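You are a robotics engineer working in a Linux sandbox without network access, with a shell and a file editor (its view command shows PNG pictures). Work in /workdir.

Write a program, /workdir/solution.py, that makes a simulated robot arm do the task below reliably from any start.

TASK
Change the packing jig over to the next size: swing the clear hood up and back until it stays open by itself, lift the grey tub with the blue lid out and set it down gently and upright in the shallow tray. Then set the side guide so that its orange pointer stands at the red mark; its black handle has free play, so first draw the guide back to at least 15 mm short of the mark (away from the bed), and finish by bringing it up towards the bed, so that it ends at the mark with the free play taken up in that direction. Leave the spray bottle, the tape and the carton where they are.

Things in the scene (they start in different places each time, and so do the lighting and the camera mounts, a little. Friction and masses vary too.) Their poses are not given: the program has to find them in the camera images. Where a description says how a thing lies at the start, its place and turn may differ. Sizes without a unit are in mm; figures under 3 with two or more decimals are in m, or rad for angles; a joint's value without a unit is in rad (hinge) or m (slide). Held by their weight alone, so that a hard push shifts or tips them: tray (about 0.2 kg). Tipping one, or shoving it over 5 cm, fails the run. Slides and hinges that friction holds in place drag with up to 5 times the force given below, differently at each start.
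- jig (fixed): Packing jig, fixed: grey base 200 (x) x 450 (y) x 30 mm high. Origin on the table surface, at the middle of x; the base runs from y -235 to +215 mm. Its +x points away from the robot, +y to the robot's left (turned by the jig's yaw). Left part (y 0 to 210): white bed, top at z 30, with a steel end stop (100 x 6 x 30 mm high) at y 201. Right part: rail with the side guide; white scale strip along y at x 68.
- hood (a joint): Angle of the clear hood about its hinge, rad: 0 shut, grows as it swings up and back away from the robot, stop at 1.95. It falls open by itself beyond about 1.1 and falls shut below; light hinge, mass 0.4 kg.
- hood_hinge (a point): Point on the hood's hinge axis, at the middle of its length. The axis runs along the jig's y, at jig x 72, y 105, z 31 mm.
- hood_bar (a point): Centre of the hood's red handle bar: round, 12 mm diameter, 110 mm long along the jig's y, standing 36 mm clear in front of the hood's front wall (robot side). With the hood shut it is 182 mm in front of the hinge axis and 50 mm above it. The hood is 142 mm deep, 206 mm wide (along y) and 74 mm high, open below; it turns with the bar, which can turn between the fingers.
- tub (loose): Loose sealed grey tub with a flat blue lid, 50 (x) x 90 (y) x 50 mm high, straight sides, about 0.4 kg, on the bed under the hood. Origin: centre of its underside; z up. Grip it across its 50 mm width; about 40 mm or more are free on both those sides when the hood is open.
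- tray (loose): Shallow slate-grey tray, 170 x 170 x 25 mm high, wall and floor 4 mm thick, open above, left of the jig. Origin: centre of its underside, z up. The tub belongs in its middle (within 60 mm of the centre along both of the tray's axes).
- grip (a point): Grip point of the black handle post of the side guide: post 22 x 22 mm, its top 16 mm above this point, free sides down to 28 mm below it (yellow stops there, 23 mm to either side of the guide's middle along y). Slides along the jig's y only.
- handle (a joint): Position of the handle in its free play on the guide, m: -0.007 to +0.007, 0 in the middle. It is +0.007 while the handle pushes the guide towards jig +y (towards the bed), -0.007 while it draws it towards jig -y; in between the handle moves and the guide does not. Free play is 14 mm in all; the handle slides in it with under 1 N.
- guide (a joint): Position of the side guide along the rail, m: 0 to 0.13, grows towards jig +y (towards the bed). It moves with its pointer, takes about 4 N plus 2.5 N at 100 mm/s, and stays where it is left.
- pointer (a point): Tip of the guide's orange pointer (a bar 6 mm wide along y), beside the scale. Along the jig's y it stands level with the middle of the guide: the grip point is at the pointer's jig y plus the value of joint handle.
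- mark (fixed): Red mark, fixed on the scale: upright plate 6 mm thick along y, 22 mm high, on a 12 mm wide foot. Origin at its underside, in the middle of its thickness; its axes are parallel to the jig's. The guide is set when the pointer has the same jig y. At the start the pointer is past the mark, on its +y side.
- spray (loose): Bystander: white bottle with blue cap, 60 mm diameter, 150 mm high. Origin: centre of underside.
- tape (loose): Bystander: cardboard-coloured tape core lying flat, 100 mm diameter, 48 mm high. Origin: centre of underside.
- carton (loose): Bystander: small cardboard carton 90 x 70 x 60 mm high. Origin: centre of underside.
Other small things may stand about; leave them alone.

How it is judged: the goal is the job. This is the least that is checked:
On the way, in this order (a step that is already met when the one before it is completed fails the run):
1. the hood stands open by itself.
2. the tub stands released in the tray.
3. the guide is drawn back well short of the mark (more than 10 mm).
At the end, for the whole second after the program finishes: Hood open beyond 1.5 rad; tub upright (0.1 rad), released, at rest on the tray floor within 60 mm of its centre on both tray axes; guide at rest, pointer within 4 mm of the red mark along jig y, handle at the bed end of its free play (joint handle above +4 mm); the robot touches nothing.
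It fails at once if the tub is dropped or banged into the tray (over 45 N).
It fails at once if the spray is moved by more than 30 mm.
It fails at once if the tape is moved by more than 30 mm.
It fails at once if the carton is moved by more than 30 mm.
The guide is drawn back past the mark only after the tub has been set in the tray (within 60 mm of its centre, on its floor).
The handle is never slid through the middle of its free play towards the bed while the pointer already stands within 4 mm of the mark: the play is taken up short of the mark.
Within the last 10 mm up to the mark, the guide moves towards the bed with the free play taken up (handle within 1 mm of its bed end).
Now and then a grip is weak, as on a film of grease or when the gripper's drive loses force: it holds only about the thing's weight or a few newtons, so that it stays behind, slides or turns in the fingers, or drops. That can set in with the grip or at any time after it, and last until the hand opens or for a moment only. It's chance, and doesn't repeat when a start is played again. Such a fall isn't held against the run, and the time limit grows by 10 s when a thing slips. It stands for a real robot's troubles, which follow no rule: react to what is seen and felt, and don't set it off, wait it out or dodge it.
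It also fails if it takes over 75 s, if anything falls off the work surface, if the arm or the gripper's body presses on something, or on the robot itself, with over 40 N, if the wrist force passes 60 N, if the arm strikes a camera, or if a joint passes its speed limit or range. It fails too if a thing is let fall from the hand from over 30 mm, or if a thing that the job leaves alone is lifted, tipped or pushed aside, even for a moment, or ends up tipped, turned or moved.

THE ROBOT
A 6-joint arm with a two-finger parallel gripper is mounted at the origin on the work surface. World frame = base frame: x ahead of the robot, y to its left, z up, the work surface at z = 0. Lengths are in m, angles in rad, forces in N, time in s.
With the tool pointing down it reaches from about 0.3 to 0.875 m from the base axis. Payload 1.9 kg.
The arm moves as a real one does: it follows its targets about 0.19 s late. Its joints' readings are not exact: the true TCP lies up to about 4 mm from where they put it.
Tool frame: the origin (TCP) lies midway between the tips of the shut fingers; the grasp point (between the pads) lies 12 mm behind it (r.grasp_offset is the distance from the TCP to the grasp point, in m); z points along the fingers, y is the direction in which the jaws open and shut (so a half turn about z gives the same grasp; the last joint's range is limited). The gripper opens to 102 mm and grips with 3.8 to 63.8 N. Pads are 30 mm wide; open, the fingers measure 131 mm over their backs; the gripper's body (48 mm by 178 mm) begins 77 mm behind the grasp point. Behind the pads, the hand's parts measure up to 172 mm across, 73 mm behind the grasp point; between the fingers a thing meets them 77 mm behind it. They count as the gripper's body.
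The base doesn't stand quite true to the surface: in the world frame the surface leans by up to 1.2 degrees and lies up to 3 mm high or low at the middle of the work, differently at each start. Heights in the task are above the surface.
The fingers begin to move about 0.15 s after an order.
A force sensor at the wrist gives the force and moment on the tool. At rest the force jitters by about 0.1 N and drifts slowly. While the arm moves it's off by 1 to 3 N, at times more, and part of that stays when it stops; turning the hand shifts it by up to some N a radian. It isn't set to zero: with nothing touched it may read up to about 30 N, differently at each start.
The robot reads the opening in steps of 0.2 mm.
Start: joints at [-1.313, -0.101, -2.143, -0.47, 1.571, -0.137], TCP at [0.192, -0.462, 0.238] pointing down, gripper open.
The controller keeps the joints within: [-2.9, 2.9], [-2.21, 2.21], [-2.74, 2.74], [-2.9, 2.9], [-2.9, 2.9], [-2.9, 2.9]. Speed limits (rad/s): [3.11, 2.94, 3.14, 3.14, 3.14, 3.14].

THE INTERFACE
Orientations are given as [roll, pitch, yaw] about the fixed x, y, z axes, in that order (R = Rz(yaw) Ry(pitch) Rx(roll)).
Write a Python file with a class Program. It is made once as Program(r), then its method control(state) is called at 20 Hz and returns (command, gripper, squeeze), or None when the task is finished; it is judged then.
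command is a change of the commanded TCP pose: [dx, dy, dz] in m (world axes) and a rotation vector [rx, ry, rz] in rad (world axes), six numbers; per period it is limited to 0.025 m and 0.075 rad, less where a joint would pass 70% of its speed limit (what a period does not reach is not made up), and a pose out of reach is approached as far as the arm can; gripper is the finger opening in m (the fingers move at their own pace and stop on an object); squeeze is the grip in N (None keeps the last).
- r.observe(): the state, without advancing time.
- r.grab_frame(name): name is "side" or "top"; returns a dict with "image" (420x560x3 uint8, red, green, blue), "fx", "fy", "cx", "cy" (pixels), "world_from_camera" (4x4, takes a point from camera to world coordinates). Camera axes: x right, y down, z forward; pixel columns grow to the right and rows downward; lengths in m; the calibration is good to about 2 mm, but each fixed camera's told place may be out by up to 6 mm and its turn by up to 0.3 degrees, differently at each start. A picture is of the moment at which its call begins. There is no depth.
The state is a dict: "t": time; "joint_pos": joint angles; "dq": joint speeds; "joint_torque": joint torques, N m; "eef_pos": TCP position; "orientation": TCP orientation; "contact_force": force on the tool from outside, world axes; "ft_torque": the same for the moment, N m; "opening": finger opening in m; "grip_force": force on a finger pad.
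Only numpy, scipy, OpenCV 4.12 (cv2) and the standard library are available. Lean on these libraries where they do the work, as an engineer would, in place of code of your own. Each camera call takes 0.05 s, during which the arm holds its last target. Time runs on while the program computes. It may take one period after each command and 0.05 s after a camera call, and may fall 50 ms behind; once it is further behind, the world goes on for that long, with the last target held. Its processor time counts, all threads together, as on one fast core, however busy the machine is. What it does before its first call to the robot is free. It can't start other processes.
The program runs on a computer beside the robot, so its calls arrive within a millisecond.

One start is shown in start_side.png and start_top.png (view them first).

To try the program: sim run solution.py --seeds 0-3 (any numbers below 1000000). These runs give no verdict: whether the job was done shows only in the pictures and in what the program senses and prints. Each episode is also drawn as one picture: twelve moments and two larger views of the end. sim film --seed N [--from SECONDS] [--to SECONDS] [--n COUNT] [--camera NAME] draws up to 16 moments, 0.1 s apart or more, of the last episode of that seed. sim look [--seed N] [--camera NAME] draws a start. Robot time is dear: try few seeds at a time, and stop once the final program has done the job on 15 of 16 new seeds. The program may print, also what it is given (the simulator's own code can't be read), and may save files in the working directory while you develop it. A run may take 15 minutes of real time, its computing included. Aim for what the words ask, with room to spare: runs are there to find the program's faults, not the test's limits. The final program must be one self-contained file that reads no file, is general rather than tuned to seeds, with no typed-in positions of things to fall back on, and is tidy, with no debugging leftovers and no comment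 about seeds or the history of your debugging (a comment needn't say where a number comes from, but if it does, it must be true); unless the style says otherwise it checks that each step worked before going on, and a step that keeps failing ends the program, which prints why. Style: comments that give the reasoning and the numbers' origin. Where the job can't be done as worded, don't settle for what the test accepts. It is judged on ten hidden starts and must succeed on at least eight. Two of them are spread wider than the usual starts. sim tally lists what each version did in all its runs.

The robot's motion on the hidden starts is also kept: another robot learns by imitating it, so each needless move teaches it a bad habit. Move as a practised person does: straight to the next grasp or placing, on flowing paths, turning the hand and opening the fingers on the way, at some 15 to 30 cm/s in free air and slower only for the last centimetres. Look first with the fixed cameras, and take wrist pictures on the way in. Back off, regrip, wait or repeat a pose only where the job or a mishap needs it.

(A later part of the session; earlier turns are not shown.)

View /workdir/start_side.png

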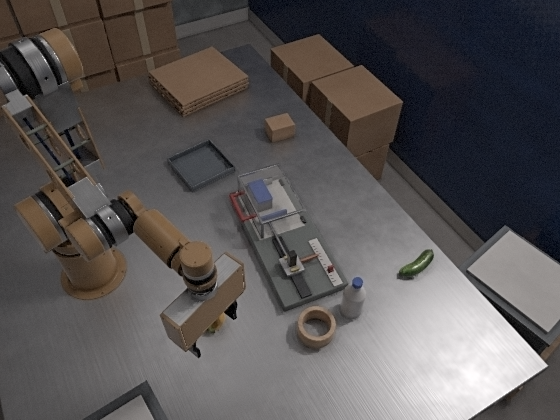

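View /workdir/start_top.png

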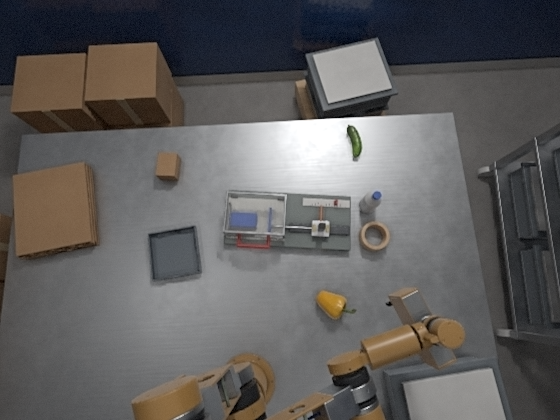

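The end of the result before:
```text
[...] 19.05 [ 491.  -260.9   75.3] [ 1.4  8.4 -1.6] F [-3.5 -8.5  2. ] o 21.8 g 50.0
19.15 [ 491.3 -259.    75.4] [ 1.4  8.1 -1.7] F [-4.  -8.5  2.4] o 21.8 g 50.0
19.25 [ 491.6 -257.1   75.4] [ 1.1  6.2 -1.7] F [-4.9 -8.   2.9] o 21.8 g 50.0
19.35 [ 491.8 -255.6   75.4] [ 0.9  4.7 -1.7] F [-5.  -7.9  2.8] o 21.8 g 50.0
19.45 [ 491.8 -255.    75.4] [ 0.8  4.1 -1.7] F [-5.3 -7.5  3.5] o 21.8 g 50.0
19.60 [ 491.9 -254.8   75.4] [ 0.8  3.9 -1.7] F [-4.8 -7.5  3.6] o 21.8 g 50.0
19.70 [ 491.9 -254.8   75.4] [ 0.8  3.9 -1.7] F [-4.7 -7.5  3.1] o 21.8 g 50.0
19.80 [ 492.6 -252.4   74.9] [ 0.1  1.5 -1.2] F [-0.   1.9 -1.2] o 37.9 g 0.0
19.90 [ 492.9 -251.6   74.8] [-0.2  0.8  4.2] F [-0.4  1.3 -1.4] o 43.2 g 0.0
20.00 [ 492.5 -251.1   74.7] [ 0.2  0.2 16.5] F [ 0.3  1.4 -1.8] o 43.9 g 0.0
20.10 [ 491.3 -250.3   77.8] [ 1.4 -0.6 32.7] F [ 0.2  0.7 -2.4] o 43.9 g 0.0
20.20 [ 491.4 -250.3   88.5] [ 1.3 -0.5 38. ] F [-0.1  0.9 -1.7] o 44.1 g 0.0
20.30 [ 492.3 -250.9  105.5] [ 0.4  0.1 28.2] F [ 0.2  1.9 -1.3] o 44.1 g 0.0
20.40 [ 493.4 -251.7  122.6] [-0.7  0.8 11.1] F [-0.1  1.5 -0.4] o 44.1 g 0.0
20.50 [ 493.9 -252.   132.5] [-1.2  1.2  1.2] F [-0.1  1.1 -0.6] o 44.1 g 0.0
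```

```bash
cd /workdir; cat > dev/kin.py <<'E'
import pickle,glob,numpy as np,cv2
from scipy.spatial.transform import Rotation as R
L=pickle.load(open(glob.glob('logs/*')[0],'rb'))
q=np.array([r['joint_pos'] for r in L['rows']]);p=np.array([r['eef_pos'] for r in L['rows']]);z=R.from_euler('xyz',[r['orientation'] for r in L['rows']]).apply([0,0,1])
print(q.min(0),q.max(0))
c,s=np.cos(q[:,0]),np.sin(q[:,0]); rr=c*p[:,0]+s*p[:,1]; lat=-s*p[:,0]+c*p[:,1]; zr=c*z[:,0]+s*z[:,1]
a=[q[:,1],q[:,1]-q[:,2],q[:,1]-q[:,2]+q[:,3]]
A=np.vstack([np.c_[np.sin(a).T,np.cos(a[1]),zr,0*c,c*0+1],np.c_[np.cos(a).T,-np.sin(a[1]),z[:,2],c*0+1,c*0]])
x,res,_,_=np.linalg.lstsq(A,np.r_[rr,p[:,2]],rcond=None);print(x,res,lat.mean(),lat.std())
for lean in(0,.15,.3,.45):
    dz=.175+x[4]*np.cos(lean)-x[2]*np.sin(lean)-x[5]; print(lean,np.sqrt((x[0]+np.hypot(x[1],x[3]))**2-dz**2)+x[2]*np.cos(lean)+x[4]*np.sin(lean))
ims=[cv2.resize(f['image'][110:320,200:380,::-1],None,fx=3,fy=3,interpolation=cv2.INTER_CUBIC) for t,n,f in L['frames'] if n=='side']
cv2.imwrite('/tmp/a.png',np.hstack([ims[i] for i in(1,3,5)]))
E
python3 dev/kin.py
```

View /tmp/a.png

```text
[-1.31299821 -0.42739456 -2.49309929 -1.15562472  1.562752   -0.13700357] [ 0.4509395   0.57593873 -1.75392443 -0.45381722  1.57614423  2.15497035]
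[ 3.56080000e-01  3.59130000e-01  2.11220000e-01 -1.07396711e-15
  2.40000000e-01  2.87030000e-01  1.05318662e-15] [7.76062489e-29] 0.06805276744891546 0.0007200289527913514
0 0.9148882621804084
0.15 0.9537575537968723
0.3 0.9858161397709182
0.45 1.0096900379395353
```

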